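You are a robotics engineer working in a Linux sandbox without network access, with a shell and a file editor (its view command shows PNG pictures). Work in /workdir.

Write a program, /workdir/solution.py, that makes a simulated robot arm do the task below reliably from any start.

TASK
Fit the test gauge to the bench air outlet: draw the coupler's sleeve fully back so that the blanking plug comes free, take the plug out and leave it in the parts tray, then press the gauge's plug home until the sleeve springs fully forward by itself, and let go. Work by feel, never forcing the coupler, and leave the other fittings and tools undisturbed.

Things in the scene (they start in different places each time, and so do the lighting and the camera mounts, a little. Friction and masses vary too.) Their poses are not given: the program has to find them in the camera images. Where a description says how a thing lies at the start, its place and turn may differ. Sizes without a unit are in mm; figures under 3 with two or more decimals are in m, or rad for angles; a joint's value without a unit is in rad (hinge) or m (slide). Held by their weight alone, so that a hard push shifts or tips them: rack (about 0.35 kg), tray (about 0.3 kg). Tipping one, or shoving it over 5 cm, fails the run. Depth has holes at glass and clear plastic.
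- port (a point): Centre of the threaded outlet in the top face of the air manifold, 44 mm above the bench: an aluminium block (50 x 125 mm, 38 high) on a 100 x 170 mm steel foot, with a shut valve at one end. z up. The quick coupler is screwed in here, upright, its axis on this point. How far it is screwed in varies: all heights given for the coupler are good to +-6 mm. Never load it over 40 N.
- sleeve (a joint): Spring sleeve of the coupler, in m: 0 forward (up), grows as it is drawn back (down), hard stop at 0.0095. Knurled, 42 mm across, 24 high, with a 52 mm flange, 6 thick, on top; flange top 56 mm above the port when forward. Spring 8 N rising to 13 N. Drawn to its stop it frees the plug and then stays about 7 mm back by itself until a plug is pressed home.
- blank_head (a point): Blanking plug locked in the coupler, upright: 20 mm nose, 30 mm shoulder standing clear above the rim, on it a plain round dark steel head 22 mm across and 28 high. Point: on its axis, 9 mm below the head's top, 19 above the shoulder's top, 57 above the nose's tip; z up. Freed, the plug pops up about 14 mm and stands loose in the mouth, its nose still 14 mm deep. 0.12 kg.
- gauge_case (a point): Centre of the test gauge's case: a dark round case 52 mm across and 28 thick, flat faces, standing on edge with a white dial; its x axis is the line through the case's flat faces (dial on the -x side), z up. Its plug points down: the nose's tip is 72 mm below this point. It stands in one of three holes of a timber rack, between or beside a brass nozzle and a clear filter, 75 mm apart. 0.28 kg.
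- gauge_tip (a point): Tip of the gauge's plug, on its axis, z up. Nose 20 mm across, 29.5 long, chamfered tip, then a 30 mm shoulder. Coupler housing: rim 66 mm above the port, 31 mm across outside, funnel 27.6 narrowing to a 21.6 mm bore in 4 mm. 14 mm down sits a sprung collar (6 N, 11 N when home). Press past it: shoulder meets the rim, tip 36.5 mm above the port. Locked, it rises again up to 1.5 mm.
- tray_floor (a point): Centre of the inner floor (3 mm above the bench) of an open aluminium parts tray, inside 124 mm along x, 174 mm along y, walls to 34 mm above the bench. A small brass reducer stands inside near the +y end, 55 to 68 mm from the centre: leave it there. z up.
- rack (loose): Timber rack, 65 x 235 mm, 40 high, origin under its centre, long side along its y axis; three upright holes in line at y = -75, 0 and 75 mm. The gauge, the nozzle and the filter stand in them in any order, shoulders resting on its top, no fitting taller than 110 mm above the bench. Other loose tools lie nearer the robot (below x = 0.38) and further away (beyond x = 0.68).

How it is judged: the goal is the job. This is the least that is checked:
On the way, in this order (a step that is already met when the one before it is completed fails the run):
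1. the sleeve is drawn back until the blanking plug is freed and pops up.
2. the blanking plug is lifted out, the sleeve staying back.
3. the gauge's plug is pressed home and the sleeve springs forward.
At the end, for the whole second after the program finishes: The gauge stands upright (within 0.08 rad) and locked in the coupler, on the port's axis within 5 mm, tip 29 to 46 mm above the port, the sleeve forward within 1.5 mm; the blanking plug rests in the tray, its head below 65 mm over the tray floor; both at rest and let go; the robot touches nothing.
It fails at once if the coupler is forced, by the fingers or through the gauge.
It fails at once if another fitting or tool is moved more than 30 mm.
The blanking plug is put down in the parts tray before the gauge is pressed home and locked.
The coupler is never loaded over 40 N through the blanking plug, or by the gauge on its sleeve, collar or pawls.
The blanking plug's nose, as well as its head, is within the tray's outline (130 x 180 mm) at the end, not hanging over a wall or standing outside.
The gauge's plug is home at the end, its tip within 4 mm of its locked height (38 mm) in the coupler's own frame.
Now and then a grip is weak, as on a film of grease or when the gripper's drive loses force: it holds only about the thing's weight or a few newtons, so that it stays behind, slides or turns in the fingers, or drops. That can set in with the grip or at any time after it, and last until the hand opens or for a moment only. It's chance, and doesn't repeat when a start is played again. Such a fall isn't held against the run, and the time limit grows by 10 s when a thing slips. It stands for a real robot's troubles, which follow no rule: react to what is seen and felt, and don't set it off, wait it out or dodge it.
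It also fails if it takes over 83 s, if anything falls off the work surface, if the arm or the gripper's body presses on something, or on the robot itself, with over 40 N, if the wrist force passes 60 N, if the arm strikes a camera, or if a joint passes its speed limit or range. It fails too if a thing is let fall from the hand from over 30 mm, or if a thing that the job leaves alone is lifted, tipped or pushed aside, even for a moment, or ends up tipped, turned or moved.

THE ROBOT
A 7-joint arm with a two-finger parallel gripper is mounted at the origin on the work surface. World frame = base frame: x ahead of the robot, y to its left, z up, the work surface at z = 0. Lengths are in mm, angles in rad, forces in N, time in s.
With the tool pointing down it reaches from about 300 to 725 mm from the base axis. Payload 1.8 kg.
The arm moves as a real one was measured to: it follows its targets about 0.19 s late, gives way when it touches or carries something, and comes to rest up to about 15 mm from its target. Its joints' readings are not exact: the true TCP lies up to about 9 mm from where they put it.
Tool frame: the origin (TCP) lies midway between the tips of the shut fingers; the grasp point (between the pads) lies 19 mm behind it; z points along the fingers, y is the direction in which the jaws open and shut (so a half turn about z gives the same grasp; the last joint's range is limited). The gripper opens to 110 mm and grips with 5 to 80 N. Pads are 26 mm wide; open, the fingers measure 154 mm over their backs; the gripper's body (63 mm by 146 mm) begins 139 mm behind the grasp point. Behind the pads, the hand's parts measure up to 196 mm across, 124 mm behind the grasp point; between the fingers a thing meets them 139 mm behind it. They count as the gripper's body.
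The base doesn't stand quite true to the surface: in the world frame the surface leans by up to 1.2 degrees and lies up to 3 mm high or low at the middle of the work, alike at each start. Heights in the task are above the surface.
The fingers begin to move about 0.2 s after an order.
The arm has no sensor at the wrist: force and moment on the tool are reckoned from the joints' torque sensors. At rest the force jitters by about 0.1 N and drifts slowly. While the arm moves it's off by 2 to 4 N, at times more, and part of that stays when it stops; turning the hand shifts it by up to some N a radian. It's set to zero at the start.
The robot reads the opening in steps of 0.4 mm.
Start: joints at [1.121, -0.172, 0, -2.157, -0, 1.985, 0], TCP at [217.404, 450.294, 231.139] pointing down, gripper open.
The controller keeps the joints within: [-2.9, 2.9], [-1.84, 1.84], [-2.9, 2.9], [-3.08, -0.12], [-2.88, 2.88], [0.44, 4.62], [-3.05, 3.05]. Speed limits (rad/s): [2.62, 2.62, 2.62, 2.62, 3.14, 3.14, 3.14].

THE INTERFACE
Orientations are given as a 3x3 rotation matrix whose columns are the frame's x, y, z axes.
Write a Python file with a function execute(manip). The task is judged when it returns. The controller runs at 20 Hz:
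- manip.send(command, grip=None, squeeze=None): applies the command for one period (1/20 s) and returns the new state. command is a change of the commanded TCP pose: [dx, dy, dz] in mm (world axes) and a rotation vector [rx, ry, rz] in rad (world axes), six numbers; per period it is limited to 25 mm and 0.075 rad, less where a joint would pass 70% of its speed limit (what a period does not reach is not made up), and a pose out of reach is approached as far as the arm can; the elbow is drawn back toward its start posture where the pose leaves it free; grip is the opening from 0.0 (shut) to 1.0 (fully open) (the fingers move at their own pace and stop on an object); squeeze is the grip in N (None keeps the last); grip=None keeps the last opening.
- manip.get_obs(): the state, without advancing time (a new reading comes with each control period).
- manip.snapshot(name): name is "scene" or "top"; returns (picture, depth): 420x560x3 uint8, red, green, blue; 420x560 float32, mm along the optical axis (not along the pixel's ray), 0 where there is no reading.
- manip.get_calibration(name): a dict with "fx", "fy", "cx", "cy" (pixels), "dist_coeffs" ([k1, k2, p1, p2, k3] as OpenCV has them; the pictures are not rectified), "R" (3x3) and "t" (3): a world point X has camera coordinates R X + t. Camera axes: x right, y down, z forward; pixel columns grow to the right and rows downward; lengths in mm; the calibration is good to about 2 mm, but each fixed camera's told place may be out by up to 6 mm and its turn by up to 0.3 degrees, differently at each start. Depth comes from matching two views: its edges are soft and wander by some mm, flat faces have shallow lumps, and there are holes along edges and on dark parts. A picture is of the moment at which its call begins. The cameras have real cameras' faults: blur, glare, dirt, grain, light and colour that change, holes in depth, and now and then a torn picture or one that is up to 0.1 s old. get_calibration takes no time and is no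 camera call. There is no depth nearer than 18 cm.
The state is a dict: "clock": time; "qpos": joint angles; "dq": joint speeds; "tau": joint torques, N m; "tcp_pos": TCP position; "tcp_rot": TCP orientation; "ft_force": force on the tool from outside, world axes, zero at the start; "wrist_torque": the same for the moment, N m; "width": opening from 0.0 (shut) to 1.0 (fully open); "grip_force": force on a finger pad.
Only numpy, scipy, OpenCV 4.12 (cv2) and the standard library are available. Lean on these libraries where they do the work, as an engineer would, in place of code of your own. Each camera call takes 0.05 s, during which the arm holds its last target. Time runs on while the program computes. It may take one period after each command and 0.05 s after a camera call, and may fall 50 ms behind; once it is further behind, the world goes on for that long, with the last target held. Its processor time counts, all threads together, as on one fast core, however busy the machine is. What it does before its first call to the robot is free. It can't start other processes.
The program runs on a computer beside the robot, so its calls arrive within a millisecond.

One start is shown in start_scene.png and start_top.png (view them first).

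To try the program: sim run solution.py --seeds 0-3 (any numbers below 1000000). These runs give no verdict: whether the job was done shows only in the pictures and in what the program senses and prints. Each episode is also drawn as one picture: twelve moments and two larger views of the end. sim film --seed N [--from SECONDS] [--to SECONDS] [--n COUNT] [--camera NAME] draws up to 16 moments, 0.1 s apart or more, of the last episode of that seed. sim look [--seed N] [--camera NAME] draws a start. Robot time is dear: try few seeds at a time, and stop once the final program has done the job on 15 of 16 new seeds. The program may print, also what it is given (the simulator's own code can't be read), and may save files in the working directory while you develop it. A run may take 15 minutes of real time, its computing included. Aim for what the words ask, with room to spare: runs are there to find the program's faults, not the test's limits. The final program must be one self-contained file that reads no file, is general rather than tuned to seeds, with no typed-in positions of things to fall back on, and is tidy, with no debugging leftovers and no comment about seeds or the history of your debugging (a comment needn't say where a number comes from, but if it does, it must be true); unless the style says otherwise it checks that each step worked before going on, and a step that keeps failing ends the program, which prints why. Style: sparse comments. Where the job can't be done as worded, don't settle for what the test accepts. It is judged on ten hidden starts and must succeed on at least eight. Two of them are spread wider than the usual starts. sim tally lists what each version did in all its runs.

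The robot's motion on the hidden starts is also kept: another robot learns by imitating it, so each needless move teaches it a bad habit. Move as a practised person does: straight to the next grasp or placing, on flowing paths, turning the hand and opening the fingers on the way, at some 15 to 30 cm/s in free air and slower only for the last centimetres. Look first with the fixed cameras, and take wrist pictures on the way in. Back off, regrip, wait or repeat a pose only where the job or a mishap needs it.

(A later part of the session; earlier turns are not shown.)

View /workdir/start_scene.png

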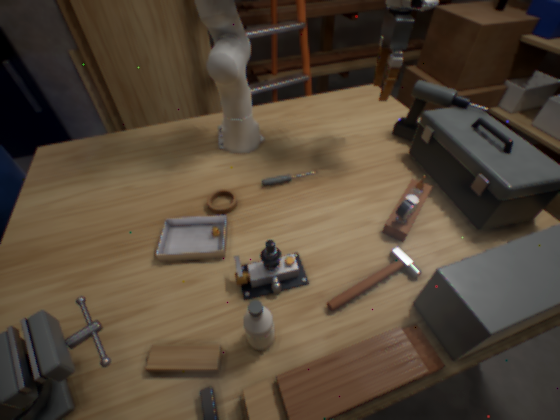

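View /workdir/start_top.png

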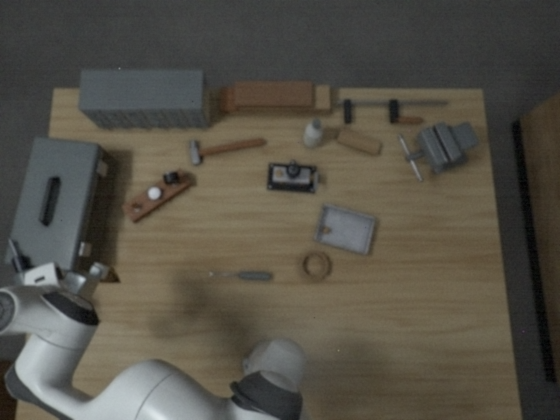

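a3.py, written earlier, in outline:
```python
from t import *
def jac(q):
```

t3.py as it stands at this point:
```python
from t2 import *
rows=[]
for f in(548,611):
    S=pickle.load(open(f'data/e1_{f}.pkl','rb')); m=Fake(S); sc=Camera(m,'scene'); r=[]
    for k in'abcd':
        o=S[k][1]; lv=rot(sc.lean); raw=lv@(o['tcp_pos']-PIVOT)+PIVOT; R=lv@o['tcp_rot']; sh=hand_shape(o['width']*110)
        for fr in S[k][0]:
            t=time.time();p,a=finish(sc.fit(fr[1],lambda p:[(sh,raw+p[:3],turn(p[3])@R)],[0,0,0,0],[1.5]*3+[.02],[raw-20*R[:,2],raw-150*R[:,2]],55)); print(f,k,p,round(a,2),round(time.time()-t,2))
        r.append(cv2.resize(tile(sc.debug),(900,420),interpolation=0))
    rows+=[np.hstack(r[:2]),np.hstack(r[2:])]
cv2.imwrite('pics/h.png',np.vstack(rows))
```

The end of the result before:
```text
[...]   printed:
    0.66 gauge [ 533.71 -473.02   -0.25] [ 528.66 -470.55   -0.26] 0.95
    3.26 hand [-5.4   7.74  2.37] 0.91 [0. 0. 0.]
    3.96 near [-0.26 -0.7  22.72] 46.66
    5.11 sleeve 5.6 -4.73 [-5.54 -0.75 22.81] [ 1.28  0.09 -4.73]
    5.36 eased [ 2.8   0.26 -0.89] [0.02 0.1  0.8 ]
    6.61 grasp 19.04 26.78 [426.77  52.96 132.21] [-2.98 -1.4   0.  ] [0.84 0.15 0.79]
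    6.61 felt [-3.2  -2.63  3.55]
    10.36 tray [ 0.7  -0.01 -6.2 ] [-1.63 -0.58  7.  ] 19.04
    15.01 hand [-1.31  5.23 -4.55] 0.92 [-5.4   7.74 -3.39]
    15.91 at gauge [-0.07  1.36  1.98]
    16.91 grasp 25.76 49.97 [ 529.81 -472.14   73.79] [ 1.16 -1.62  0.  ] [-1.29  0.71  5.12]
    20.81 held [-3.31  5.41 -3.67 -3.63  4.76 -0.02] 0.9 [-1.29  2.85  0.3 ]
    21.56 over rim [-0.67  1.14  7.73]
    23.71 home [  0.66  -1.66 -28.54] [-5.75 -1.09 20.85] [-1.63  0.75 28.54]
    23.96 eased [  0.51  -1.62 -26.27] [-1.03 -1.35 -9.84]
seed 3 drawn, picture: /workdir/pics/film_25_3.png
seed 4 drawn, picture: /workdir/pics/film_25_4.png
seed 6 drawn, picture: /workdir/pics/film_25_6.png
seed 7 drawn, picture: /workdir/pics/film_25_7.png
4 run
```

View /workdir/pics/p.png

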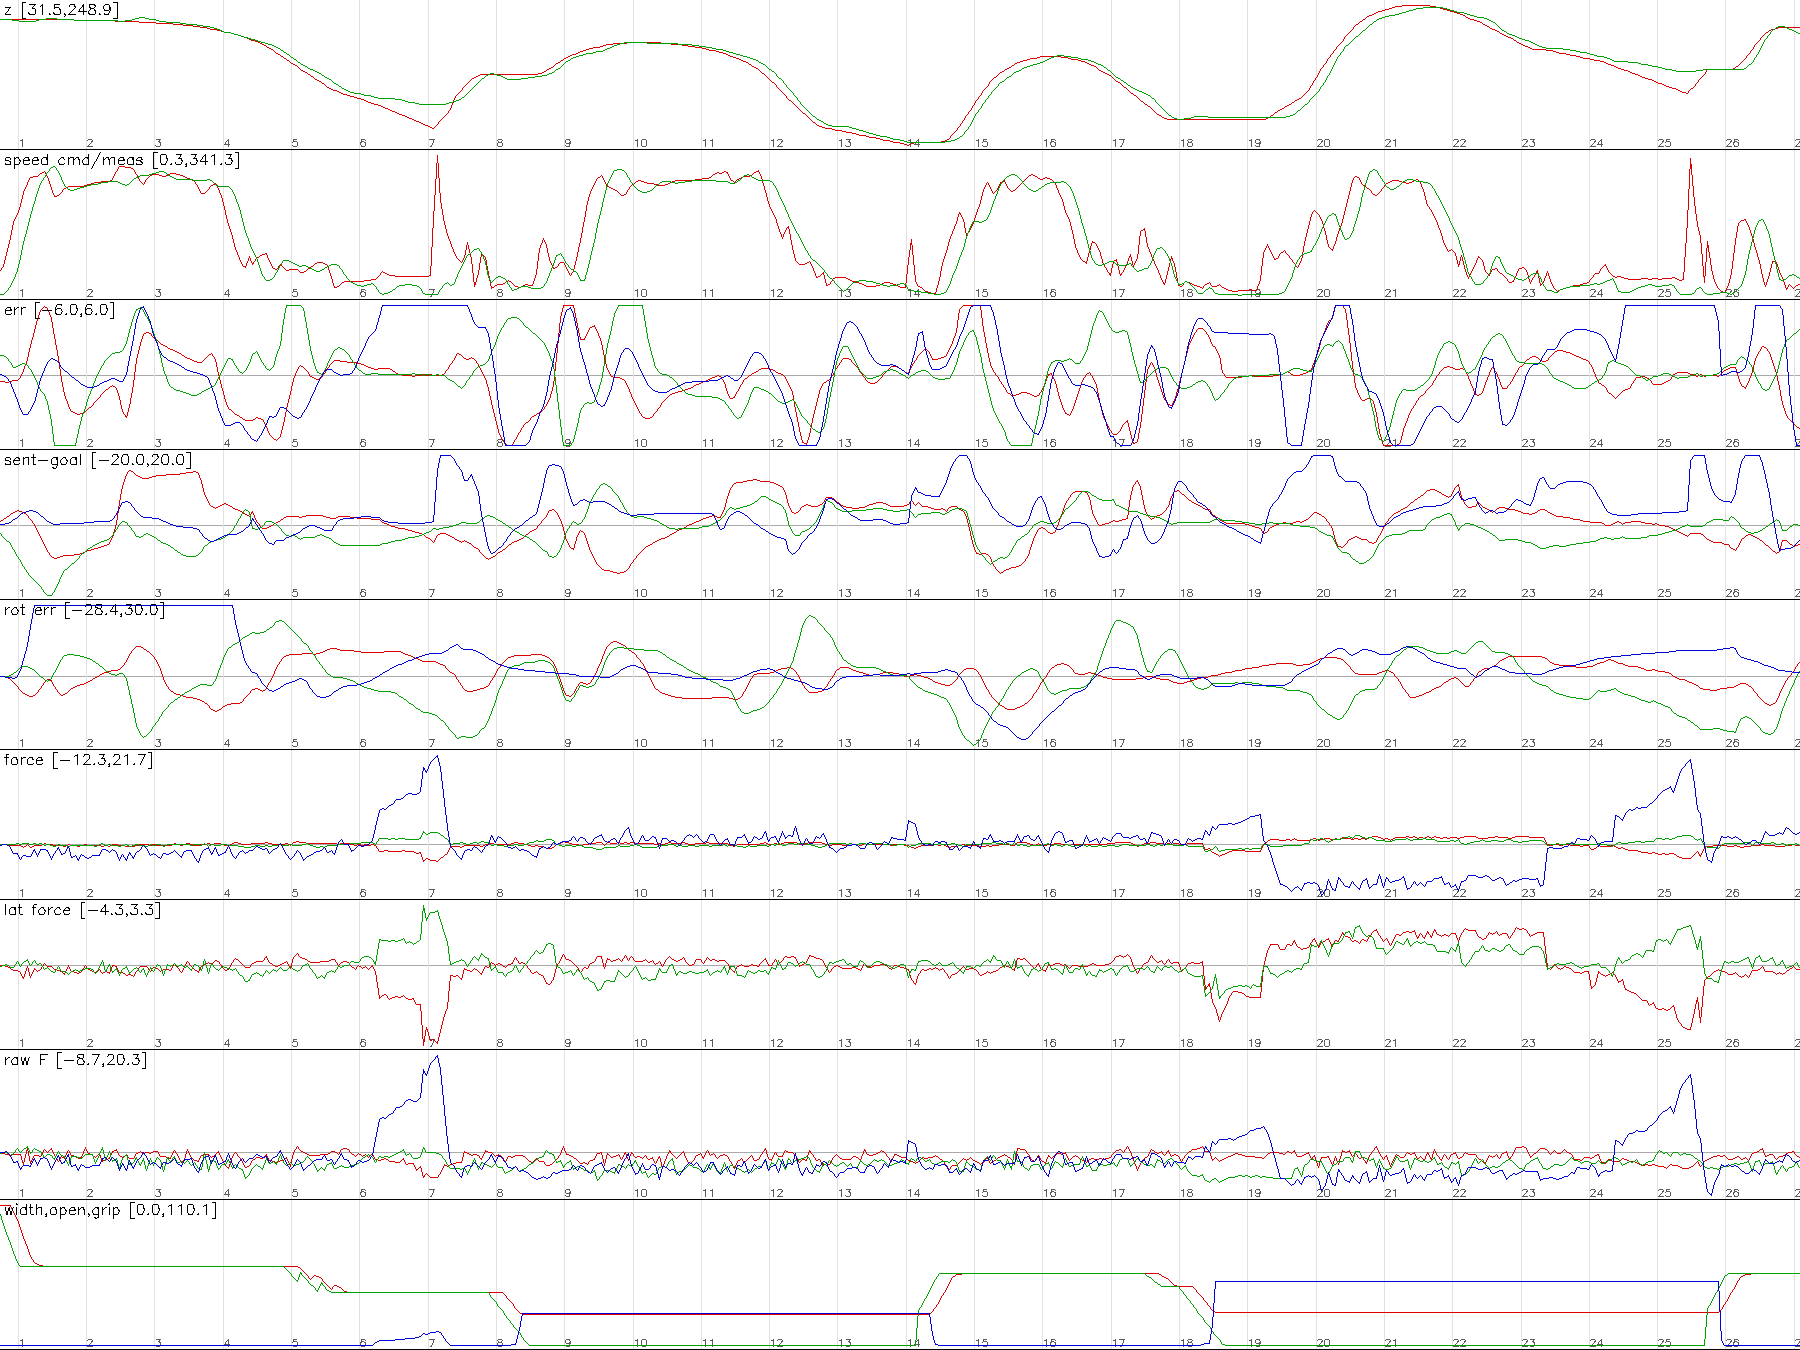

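```bash
cd /workdir; cat > idn.py <<'E'
import numpy as np,pickle,sys
from scipy.spatial.transform import Rotation as Ro
np.set_printoptions(precision=3,suppress=True,linewidth=170)
A=[0,0,0,82.5,-82.5,0,88];Dd=[333,0,316,0,384,0,0];AL=np.array([0,-1,1,1,-1,1,1])*np.pi/2
Q0=np.array([1.121,-.172,0,-2.157,0,1.985,0])
def fk(q):
    T=np.eye(4);Z=[];O=[]
    for i in range(7):
        c,s,ca,sa=np.cos(q[i]),np.sin(q[i]),np.cos(AL[i]),np.sin(AL[i])
        T=T@np.array([[c,-s,0,A[i]],[s*ca,c*ca,-sa,-Dd[i]*sa],[s*sa,c*sa,ca,Dd[i]*ca],[0,0,0,1]]);Z.append(T[:3,2]);O.append(T[:3,3])
    p=T[:3,3]+348.3*T[:3,2];Z=np.array(Z)
    return p,T[:3,:3],np.r_[np.cross(Z,p-np.array(O)).T,Z.T]
def ik(q,p,R,k):
    J=fk(q)[2]; q=q+k*(np.eye(7)-np.linalg.pinv(J)@J)@(Q0-q)
    for i in range(3):
        a,B,J=fk(q); q=q+np.linalg.pinv(J)@np.r_[p-a,Ro.from_matrix(R@B.T).as_rotvec()]
    return q
def cmds(s,k):
    L=pickle.load(open(f'data/r{s}.pkl','rb'))['L']; tw=Ro.from_rotvec([0,0,-.033 if s in(3,4,6,7) else 0]).as_matrix()
    o=L[0]; lv=o['R']@tw.T@o['tcp_rot'].T; P=np.array([520.,0,0]); q=Q0.copy(); U=[]; d=fk(Q0)[0]-o['tcp_pos']
    for o in L:
        q=ik(q,lv.T@(o['sraw']-P)+P+d,lv.T@o['sR']@tw.T,k); U.append(q)
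    return np.array([o['clock'] for o in L]),np.array(U),np.array([o['qpos'] for o in L]),L
if __name__=="__main__":
    for k in(.005,.01,.015,.02,.025,.03,.05):
        T,U,Q,L=cmds(4,k); print(k,(np.array([np.interp(T-.18,T,u) for u in U.T]).T-Q).std(0))
E
python3 idn.py
```

```text
0.005 [0.118 0.037 0.131 0.03  0.094 0.029 0.056]
0.01 [0.091 0.032 0.097 0.03  0.072 0.028 0.044]
0.015 [0.089 0.03  0.09  0.03  0.062 0.028 0.039]
0.02 [0.099 0.029 0.098 0.03  0.058 0.029 0.037]
0.025 [0.111 0.028 0.109 0.03  0.055 0.029 0.035]
0.03 [0.122 0.028 0.119 0.03  0.054 0.029 0.035]
0.05 [0.153 0.027 0.15  0.03  0.052 0.029 0.035]
```

```bash
cd /workdir; cat > idn2.py <<'E'
from idn import *
import idn
from scipy.optimize import differential_evolution as de
def cm2(s):
    L=pickle.load(open(f'data/r{s}.pkl','rb'))['L']; tw=Ro.from_rotvec([0,0,-.033 if s in(3,4,6,7) else 0]).as_matrix()
    o=L[0]; lv=o['R']@tw.T@o['tcp_rot'].T; P=np.array([520.,0,0]); U=[]; d=fk(Q0)[0]-o['tcp_pos']
    for i,o in enumerate(L):
        U.append(ik(L[min(i+3,len(L)-1)]['qpos'].copy(),lv.T@(o['sraw']-P)+P+d,lv.T@o['sR']@tw.T,0))
    T=np.array([o['clock'] for o in L]); F=np.array([o['ft_force'][2] for o in L])
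    return T,np.array(U),np.array([o['qpos'] for o in L]),F
def sim(p,T,u,q,F):
    w,lag,fr,st,d,b=p; h=.0125; n=int((T[-1]-T[0])/h); t=T[0]+np.arange(n+1)*h
    y=np.full(w.shape,q[0]);v=0*y;o=[]; qq=np.interp(t,T,q); vv=np.gradient(qq,h); ct=np.interp(t,T,F)>3.5
    U=np.interp(t[:,None]-d[None],T-.025,u)
    for k in range(n+1):
        if ct[k]: y=0*y+qq[k]; v=0*v+vv[k]
        o.append(y)
        f=np.where(v==0,fr*st,fr)*w*w*h; nv=v+h*w*w*(U[k]+b-y); v=np.sign(nv)*np.maximum(abs(nv)-f,0)/(1+h*w*w*lag); y=y+h*v
    return ((np.array(o)-qq[:,None])**2).mean(0)
j=int(sys.argv[1]); 
for ss in ((4,),(3,),(7,),(0,)):
    D=[cm2(s) for s in ss]
    r=de(lambda p:sum(sim(p,T,U[:,j],Q[:,j],F) for T,U,Q,F in D),[(4,40),(.03,.35),(0,.04),(1,1.6),(0,.15),(-.02,.02)],vectorized=True,updating='deferred',popsize=25,maxiter=50,polish=False,seed=0)
    print(j+1,ss,r.x,'rms mrad %.1f'%(r.fun**.5*1000))
E
export OMP_NUM_THREADS=1 OPENBLAS_NUM_THREADS=1; for j in 0 1 2 3 4 5 6; do python3 idn2.py $j > o$j.txt & done; wait; cat o?.txt
```

```text
1 (4,) [11.349  0.139  0.     1.491  0.067 -0.001] rms mrad 4.0
1 (3,) [8.595 0.182 0.    1.304 0.025 0.001] rms mrad 3.9
1 (7,) [ 9.275  0.142  0.     1.141  0.069 -0.002] rms mrad 5.3
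1 (0,) [20.304  0.089  0.     1.452  0.127 -0.003] rms mrad 4.0
2 (4,) [8.784 0.204 0.004 1.292 0.097 0.008] rms mrad 5.5
2 (3,) [12.65   0.151  0.007  1.501  0.136  0.008] rms mrad 6.5
2 (7,) [7.915 0.211 0.005 1.282 0.082 0.01 ] rms mrad 6.2
2 (0,) [8.557 0.221 0.004 1.456 0.08  0.008] rms mrad 7.1
3 (4,) [8.27  0.207 0.    1.01  0.    0.002] rms mrad 3.5
3 (3,) [8.146 0.204 0.    1.284 0.001 0.001] rms mrad 3.7
3 (7,) [8.629 0.194 0.    1.522 0.002 0.002] rms mrad 4.9
3 (0,) [7.575 0.194 0.    1.2   0.005 0.003] rms mrad 3.2
4 (4,) [18.284  0.238  0.004  1.115  0.098 -0.002] rms mrad 7.7
4 (3,) [11.827  0.224  0.007  1.345  0.077 -0.003] rms mrad 8.8
4 (7,) [17.516  0.21   0.001  1.517  0.111 -0.001] rms mrad 7.7
4 (0,) [ 6.346  0.256  0.006  1.145  0.036 -0.003] rms mrad 10.2
5 (4,) [21.697  0.171  0.014  1.292  0.069  0.001] rms mrad 4.1
5 (3,) [ 9.319  0.223  0.015  1.008  0.006 -0.007] rms mrad 3.3
5 (7,) [11.949  0.165  0.014  1.014  0.022  0.001] rms mrad 3.9
5 (0,) [10.922  0.254  0.012  1.574  0.016  0.002] rms mrad 4.3
6 (4,) [10.73   0.093  0.031  1.001  0.079  0.005] rms mrad 7.3
6 (3,) [8.523 0.171 0.025 1.159 0.033 0.005] rms mrad 9.7
6 (7,) [11.642  0.093  0.032  1.003  0.089  0.006] rms mrad 8.3
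6 (0,) [6.044 0.177 0.028 1.025 0.009 0.004] rms mrad 6.7
7 (4,) [10.314  0.164  0.016  1.075  0.046 -0.001] rms mrad 3.8
7 (3,) [10.862  0.139  0.018  1.473  0.066  0.003] rms mrad 4.7
7 (7,) [13.171  0.121  0.015  1.205  0.086  0.   ] rms mrad 3.1
7 (0,) [14.488  0.134  0.016  1.005  0.081 -0.001] rms mrad 3.3
```

```bash
cd /workdir; cat > a7.py <<'E'
import sys; sys.argv=['',1]
src=open('idn2.py').read().split('j=int')[0]; exec(src)
from a3 import plot
out=[]
for s in(4,3):
    T,U,Q,F=cm2(s)
    for j in(1,3,5):
        v=np.gradient(Q[:,j],T); e=(np.interp(T-.05,T,U[:,j])-Q[:,j])
        out.append((f'{s} j{j+1}: u-q-0.2v (red), v/10 (green), Fz (blue)',[np.clip((e-(.2 if j<5 else .15)*v)*1000,-45,45),np.clip(v*100,-45,45),F]))
plot(out,'pics/h.png',H=280)
E
python3 a7.py
```

View /workdir/pics/h.png

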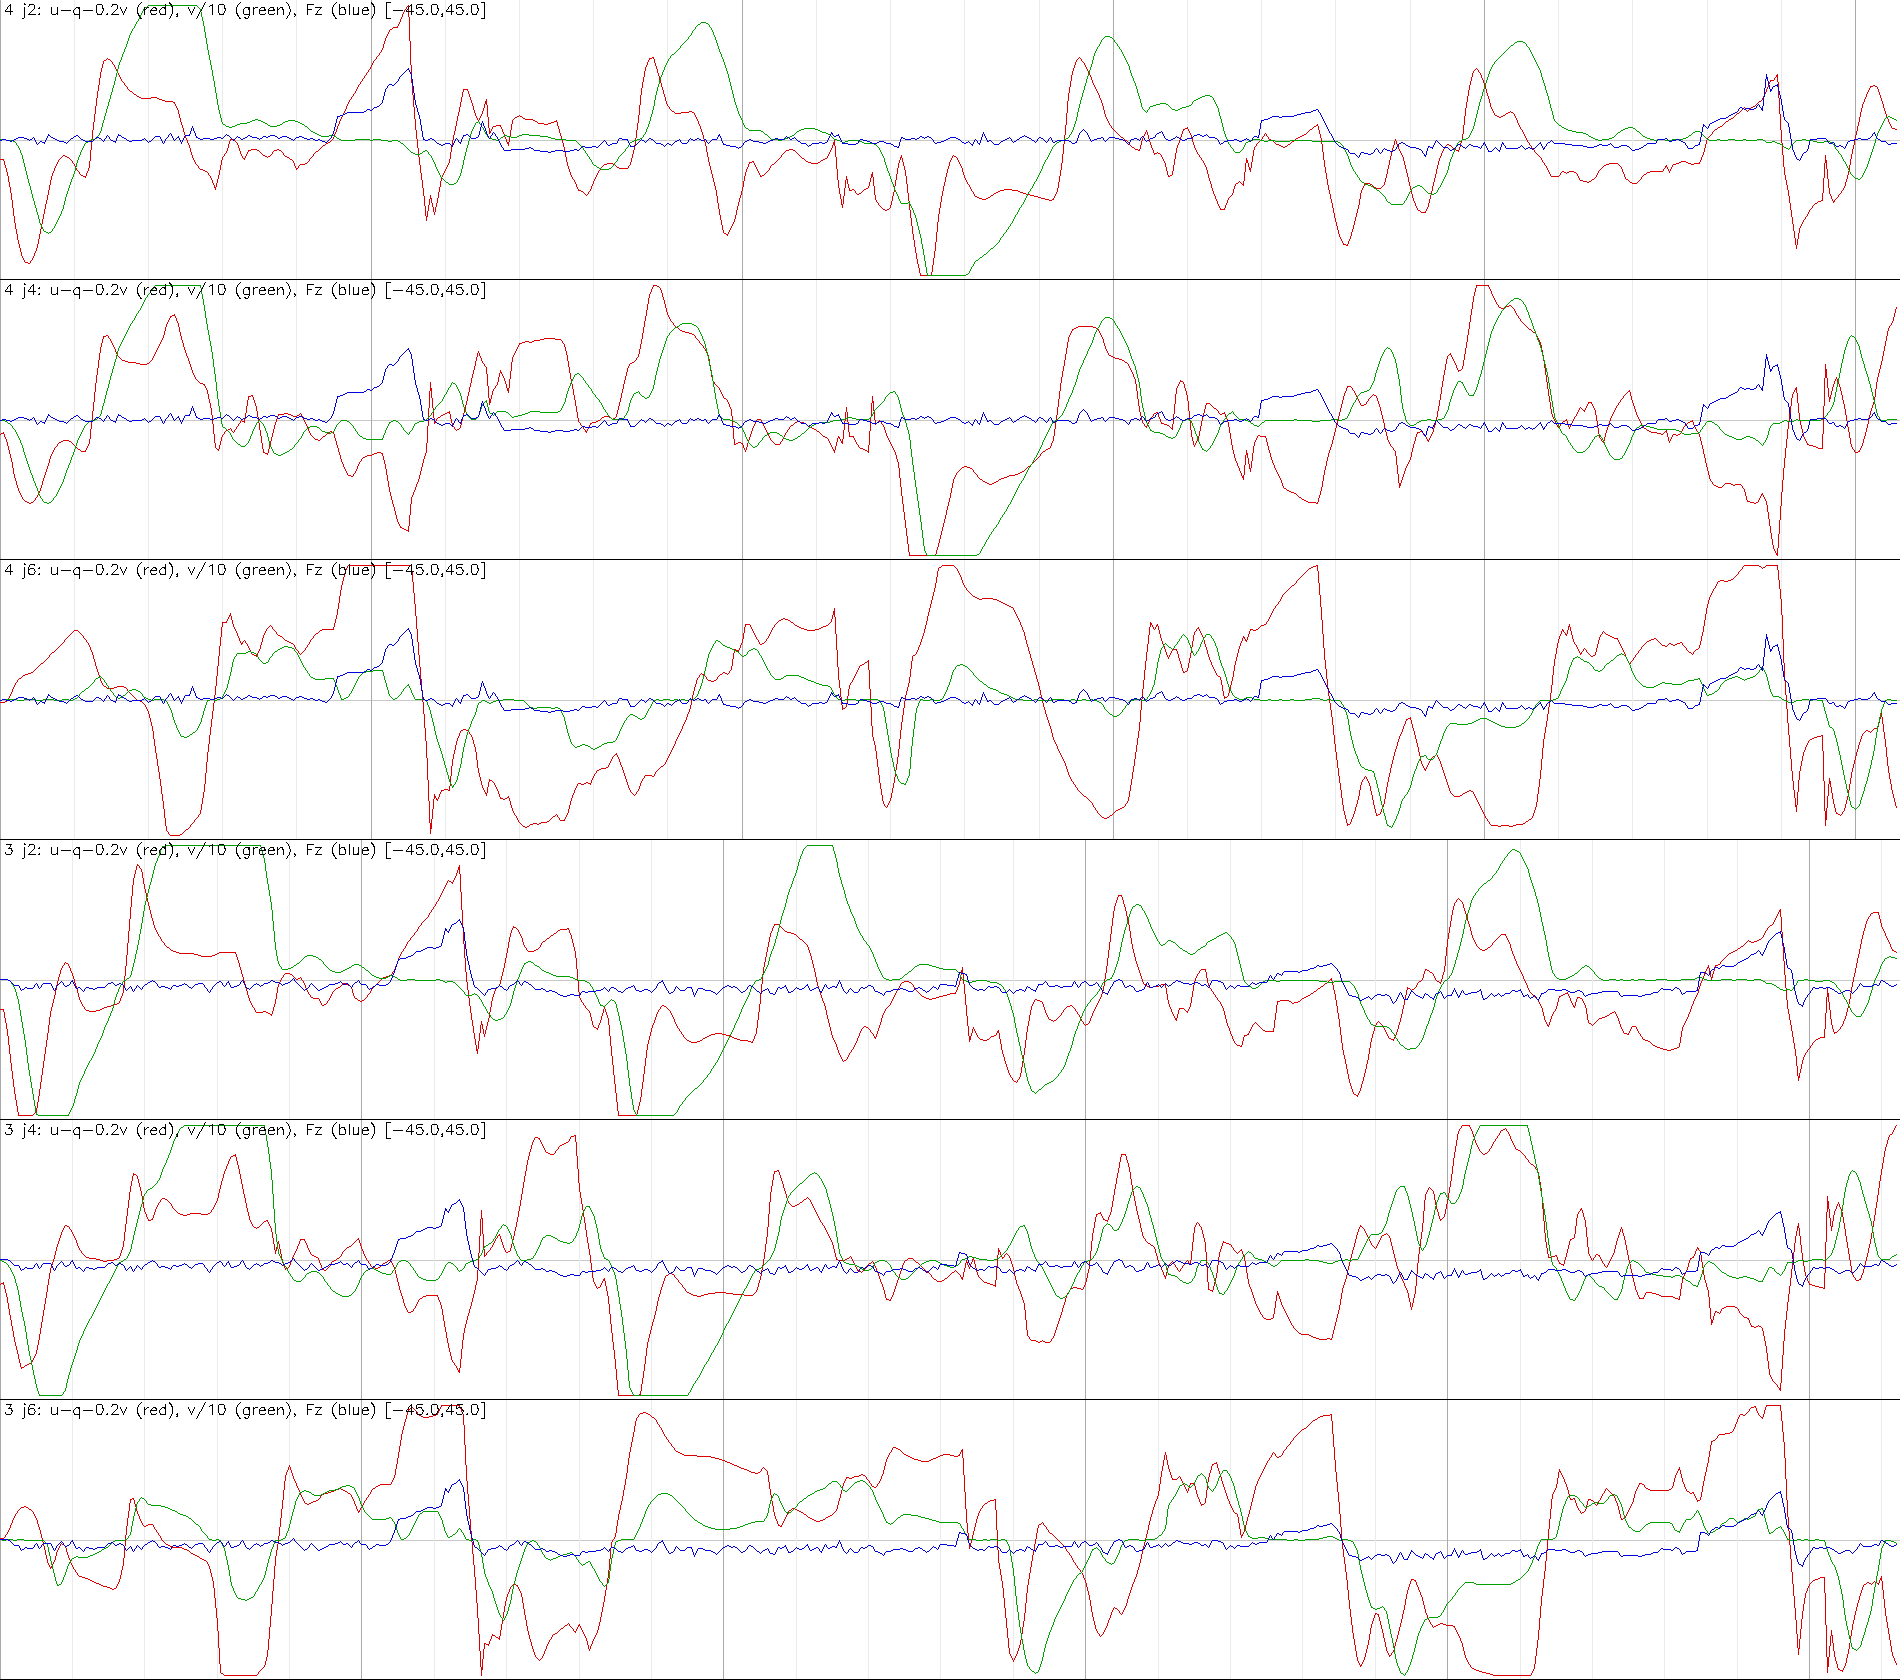

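```bash
cd /workdir; cat > a8.py <<'E'
import sys; sys.argv=['',1]
src=open('idn2.py').read().split('j=int')[0]; exec(src)
from a3 import plot
from scipy.optimize import least_squares
D=[]
for s in(4,3,7,0,1,5,6):
    T,U,Q,F=cm2(s); L=pickle.load(open(f'data/r{s}.pkl','rb'))['L']
    V=np.array([o['dq'] for o in L]); Ac=np.gradient(V,T,axis=0); K=[fk(q) for q in Q]; J=np.array([k[2] for k in K]); J[:,:3]/=1000
    Z=np.array([k[1][:,2] for k in K]); Fx=np.array([o['ft_force'] for o in L]); Fx-=np.median(Fx,0); Fx*=np.array([abs(o['force'][2])>4 for o in L])[:,None]*(Fx[:,2:]>3)
    D.append((T,U,Q,V,Ac,J,Z,Fx))
def tq(p,d):
    T,U,Q,V,Ac,J,Z,Fx=d; kx,kr,dx,dr,back,dl,m=p[:7]; kq=np.r_[40,p[7],50,p[8],35,p[9],10]; dq=np.r_[4,p[10],5,p[11],3,p[12],1]
    Jv=J[:,:3]+np.cross(J[:,3:].transpose(0,2,1),-back*Z[:,None]).transpose(0,2,1); Jw=J[:,3:]
    Jm=J[:,:3]+np.cross(J[:,3:].transpose(0,2,1),-.3*Z[:,None]).transpose(0,2,1)
    G=lambda J,x:np.einsum('nij,nik,nk->nj',J,J,x)
    E=np.array([np.interp(T-dl,T-.025,u) for u in U.T]).T-Q
    return kx*G(Jv,E)+kr*G(Jw,E)+kq*E-dx*G(Jv,V)-dr*G(Jw,V)-dq*V-m*G(Jm,Ac)-p[13]*Ac*[1,1,1,1,.2,.2,.2]+np.einsum('nij,ni->nj',J[:,:3],Fx)
def res(p):
    r=[]
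    for d in D:
        t=tq(p,d);V=d[3]
        for n,j in enumerate((1,3,5)):
            k=abs(V[:,j])>.01; r.append((t[:,j]-p[14+n]*np.sign(V[:,j])-p[17+n])[k]*(1,1,1.5)[n])
    return np.concatenate(r)
p0=np.r_[400,15,37,2,.24,.06,5,30,25,25,6,5,2,.5,1,1,.5,0,0,0]
for kx in(400,750):
    p0[0]=kx; free=np.ones(20,bool); free[0]=False
    def f(x): p=p0.copy(); p[free]=x; return res(p)
    r=least_squares(f,p0[free],loss='soft_l1',f_scale=.3,x_scale=np.abs(p0[free])+.1); p=p0.copy(); p[free]=r.x; print(p,r.fun.std())
    if kx==400: P=p
out=[]
for d in D[:2]:
    t=tq(P,d)
    for j in(1,3,5): out.append((f'j{j+1}',[np.clip(t[:,j],-3,3),np.clip(d[3][:,j]*20,-3,3)]))
plot(out,'pics/h.png',H=280)
E
python3 a8.py
```

View /workdir/pics/h.png

```text
[400.    -8.21  50.85  -2.11   0.28   0.1    4.03 -19.84   7.03  15.04  -4.1    1.86   1.77   0.03   0.74   0.44   0.18  -1.17   0.97   0.08] 0.6637822468155724
[750.   -25.52  96.49  -5.43   0.27   0.13   4.15 -97.7  -50.94  30.44 -16.9   -8.04   3.67  -0.25   0.33   0.32   0.25  -1.36   1.42   0.06] 1.1627991458406237
```

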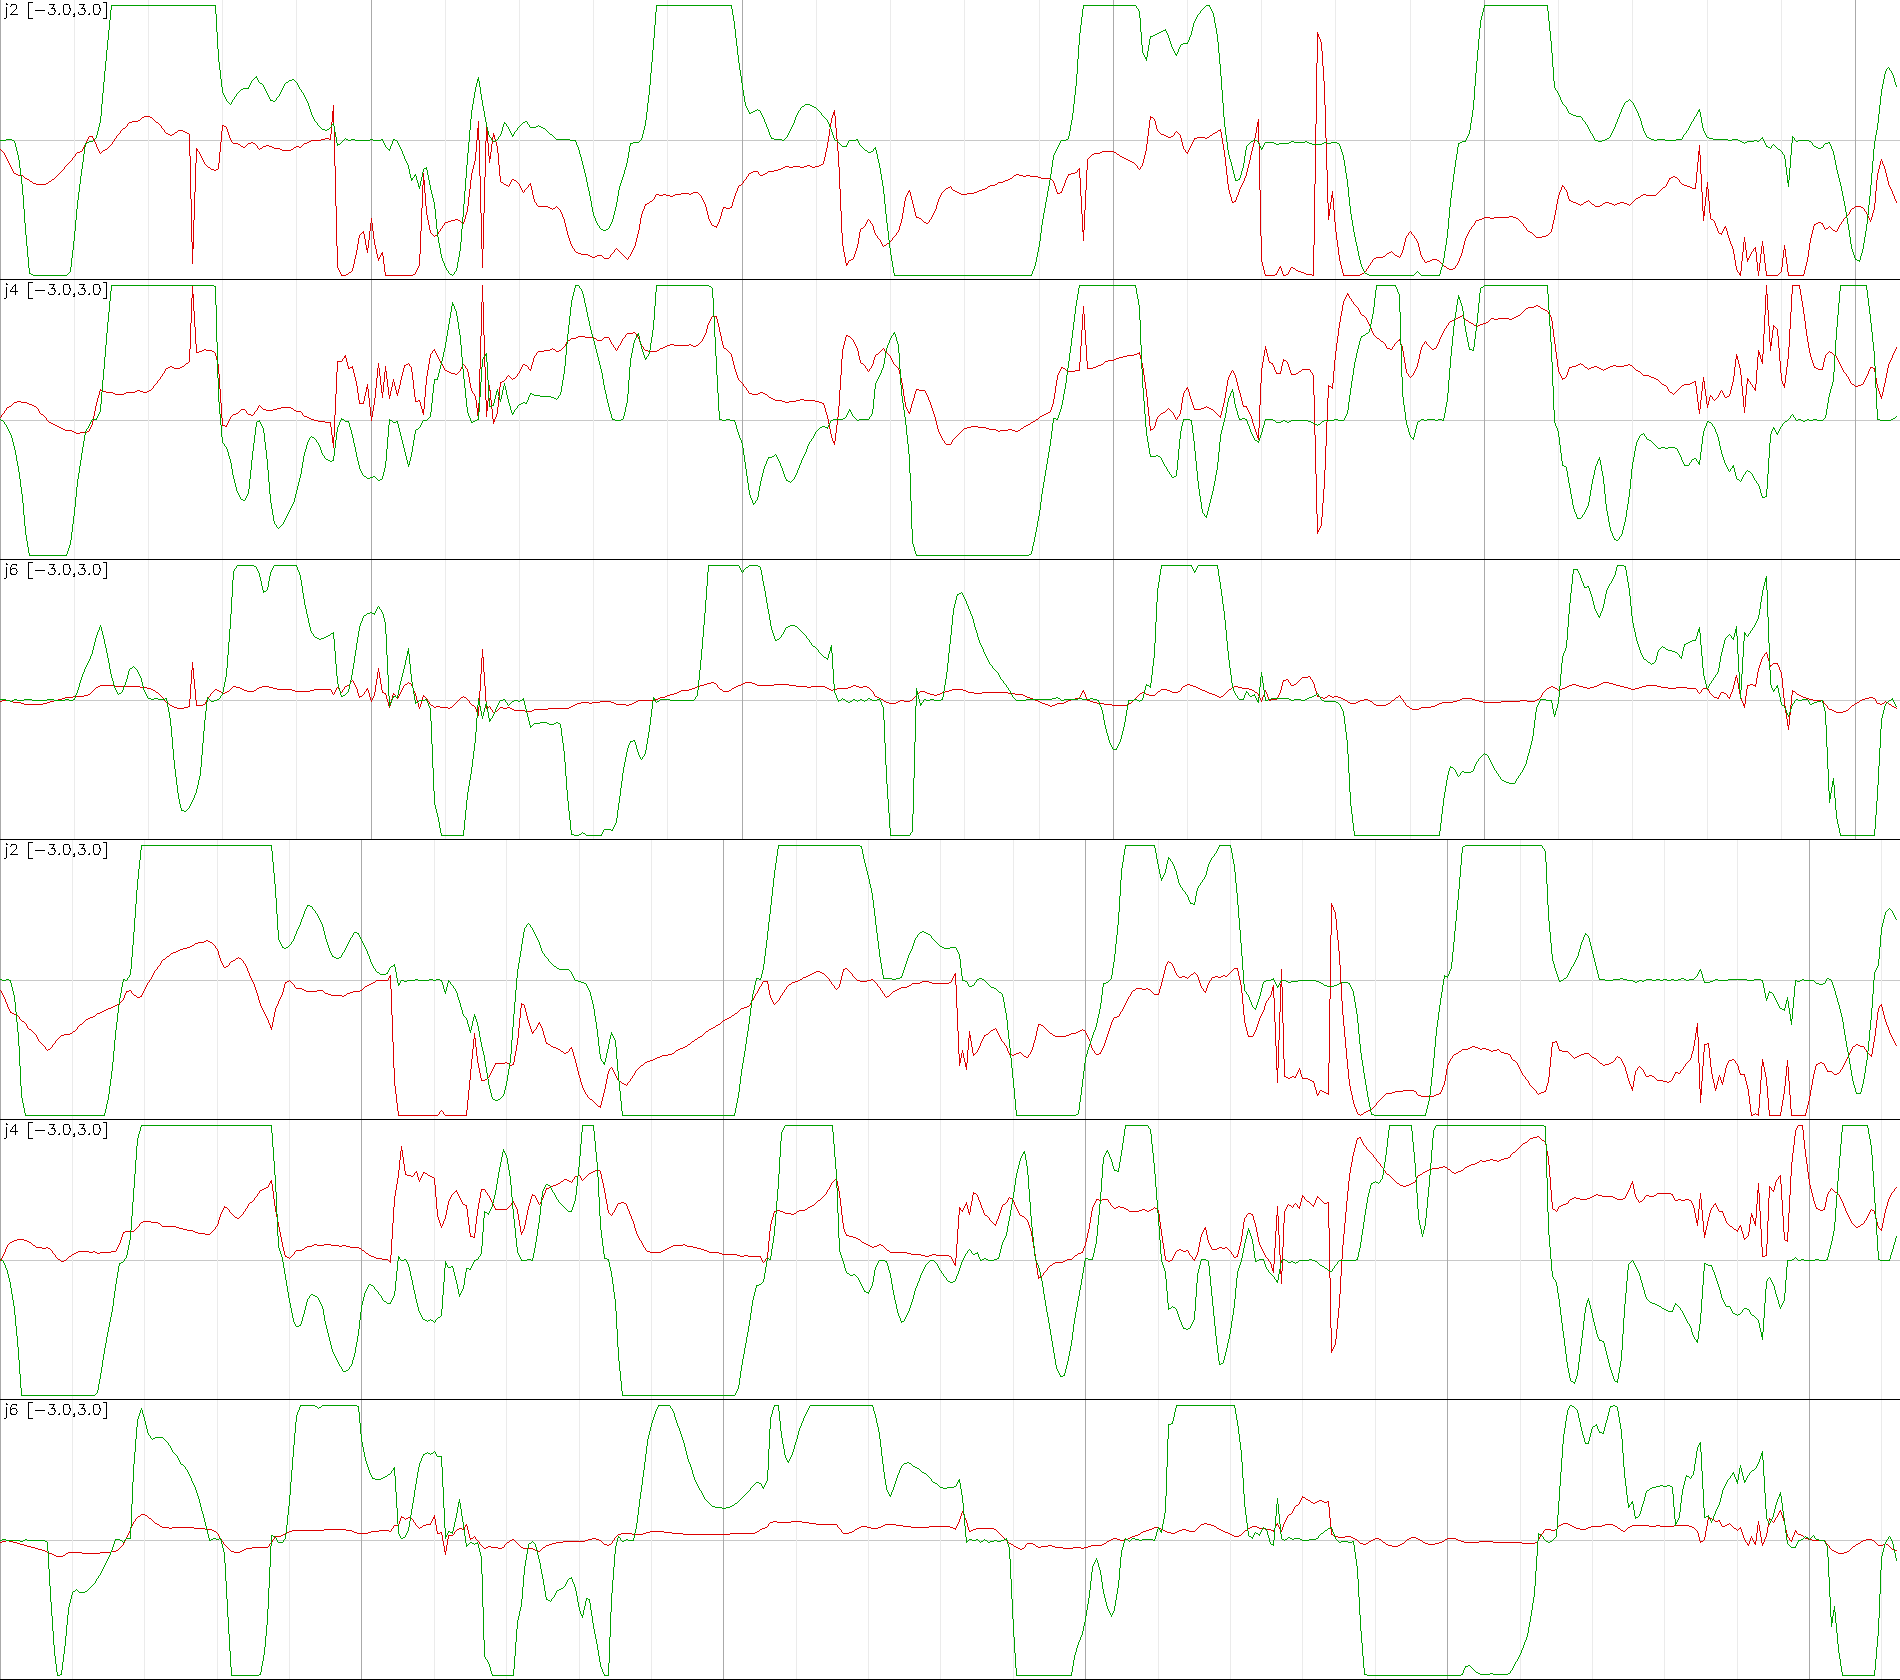

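```bash
cd /workdir; cat > idn3.py <<'E'
import sys; SEED=int(sys.argv[1]); sys.argv=['',1]
src=open('idn2.py').read().split('def sim')[0]; exec(src)
from scipy.optimize import least_squares
def mats(q,back=.2413):
    p,R,J=fk(q); J=J.copy(); J[:3]/=1000; z=R[:,2]
    sh=lambda b:J[:3]+np.cross(J[3:].T,-b*z).T
    Jv=sh(back); Jw=J[3:]; Jm=sh(.33)
    # elbow point
    qq=q.copy(); T=np.eye(4);Z=[];O=[]
    for i in range(4):
        c,s,ca,sa=np.cos(q[i]),np.sin(q[i]),np.cos(AL[i]),np.sin(AL[i])
        T=T@np.array([[c,-s,0,A[i]],[s*ca,c*ca,-sa,-Dd[i]*sa],[s*sa,c*sa,ca,Dd[i]*ca],[0,0,0,1]]);Z.append(T[:3,2]);O.append(T[:3,3])
    Je=np.zeros((3,7)); Je[:,:4]=np.cross(np.array(Z),(O[3]-np.array(O))/1000).T
    return Jv.T@Jv,Jw.T@Jw,Jm.T@Jm,Je.T@Je,J[2]
KQ=np.array([40,30,50,25,35,25,10.]);DQ=np.array([4,6,5,5,3,2,1.])
def prep(s):
    T,U,Q,F=cm2(s); L=pickle.load(open(f'data/r{s}.pkl','rb'))['L']; h=.025
    t=np.arange(T[0],T[-1],h); I=lambda X,tt=t:np.array([np.interp(tt,T,x) for x in X.T]).T
    q=I(Q); M=[np.array(x) for x in zip(*[mats(a) for a in q])]
    g=np.array([o['grip_force'] for o in L]); w=np.array([o['width']*110 for o in L]); gg=np.interp(t,T,g)
    W=np.where(gg>40,2.75,np.where(gg>20,1.2,0)); z=np.interp(t,T,[o['pos'][2] for o in L])
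    ct=(np.interp(t,T,F)>3.)|((gg>.3)&(gg<20))|((gg>40)&(z<100))|((gg>20)&(gg<40)&(z>120)&(z<150)&(t<10))|((gg>40)&(z<150)&(t>T[-1]-4))
    return t,T,U,q,np.gradient(q,h,axis=0),M,W,ct
def sim(P,d):
    t,T,U,q,v0,(Gv,Gw,Gm,Ge,Jz),W,ct=d; h=.025; n=len(P); kx,kr,dx,dr,ks,ds,m,me,arm,dl=P[:,:10].T; f=P[:,10:17]; b=P[:,17:24]; vis=P[:,24]
    Us=np.stack([np.array([np.interp(t+h-x,T-.025,u) for u in U.T]).T for x in dl],1); y=np.tile(q[0],(n,1)); v=0*y; o=[]; e=lambda a:a[:,None,None]; I=np.eye(7)
    for k in range(len(t)):
        if ct[k]: y=np.tile(q[k],(n,1)); v=np.tile(v0[k],(n,1))
        o.append(y-q[k])
        K=e(kx)*Gv[k]+e(kr)*Gw[k]+e(ks)*np.diag(KQ); D=e(dx)*Gv[k]+e(dr)*Gw[k]+e(ds)*np.diag(DQ)+e(vis)*I; M=e(m)*Gm[k]+e(me)*Ge[k]+e(arm)*np.diag([1,1,1,1,.4,.4,.4])
        Am=M+h*D+h*h*K; r=np.einsum('nij,nj->ni',M,v)+h*(np.einsum('nij,nj->ni',K,Us[k]-y)+b-W[k]*Jz[k]); fh=f*h
        for it in range(6):
            for j in range(7):
                x=r[:,j]-(Am[:,j]*v).sum(1)+Am[:,j,j]*v[:,j]; v[:,j]=np.sign(x)*np.maximum(abs(x)-fh[:,j],0)/Am[:,j,j]
        y=y+h*v
    return np.array(o)[::2].transpose(1,0,2).reshape(n,-1)*1000
if __name__=="__main__":
    d=prep(SEED); p0=np.r_[400,15,37,2,1,1,4,5,.15,.06,.6,1,.6,.8,.5,.5,.2,np.zeros(7),1.]; sc=np.r_[50,3,5,.5,.2,.2,1,2,.05,.01,[.1]*14,.5]; p=p0.copy()
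    for it in range(12):
        P=np.vstack([p,p+np.diag(sc*.3)]); R=sim(P,d); Jm=(R[1:]-R[0]).T/.3
        st=np.linalg.solve(Jm.T@Jm+(50+1000*.5**it)*np.eye(len(p)),-Jm.T@R[0]-20*(p-p0)/sc)
        if it==0: print('init',R[0].reshape(-1,7).std(0))
        p=p+sc*st; p[:17]=np.maximum(p[:17],.001)
    print(SEED,R[0].reshape(-1,7).std(0),p[:10],p[10:17],p[17:],sep='\n  ')
E
export OMP_NUM_THREADS=1 OPENBLAS_NUM_THREADS=1; time (for s in 3 4 7 0; do python3 idn3.py $s > o$s.txt & done; wait); cat o[0347].txt
```

```text
init [8.68  6.897 8.093 6.623 5.29  6.711 5.176]
0
  [3.328 1.812 3.859 1.828 3.557 2.423 1.868]
  [355.572   8.525  29.284   0.871   0.886   0.894   3.944   4.606   0.078   0.112]
  [0.11  1.009 0.001 0.605 0.705 0.579 0.26 ]
  [-0.078  0.799  0.177 -0.399 -0.021 -0.015  0.007  0.022]
init [9.526 7.547 9.351 7.267 7.213 7.8   5.702]
3
  [3.646 2.732 4.75  2.331 2.674 3.314 2.139]
  [342.495  10.947  30.317   1.192   0.731   0.763   3.441   5.521   0.022   0.109]
  [0.001 0.794 0.001 0.464 0.58  0.559 0.241]
  [ 0.355  0.749  0.339 -0.49  -0.215 -0.053  0.018  0.036]
init [7.997 7.044 8.06  6.23  5.668 6.564 4.916]
4
  [3.539 2.013 4.275 1.601 2.953 2.309 1.923]
  [335.501  10.057  29.815   1.22    0.791   0.878   3.628   5.527   0.072   0.105]
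  [0.008 0.861 0.001 0.475 0.605 0.574 0.251]
  [ 0.05   0.781  0.151 -0.406  0.051 -0.055 -0.013  0.025]
init [10.62   8.73  10.006  8.855  4.835  6.463  4.372]
7
  [5.159 2.787 5.542 2.501 3.565 2.365 2.377]
  [365.189   6.721  33.337   0.612   0.815   0.887   3.281   5.634   0.103   0.108]
  [0.001 0.796 0.001 0.49  0.455 0.509 0.187]
  [ 0.035  0.831  0.153 -0.453  0.039 -0.036 -0.004  0.037]

real	0m10.248s
user	0m35.148s
sys	0m0.480s
```

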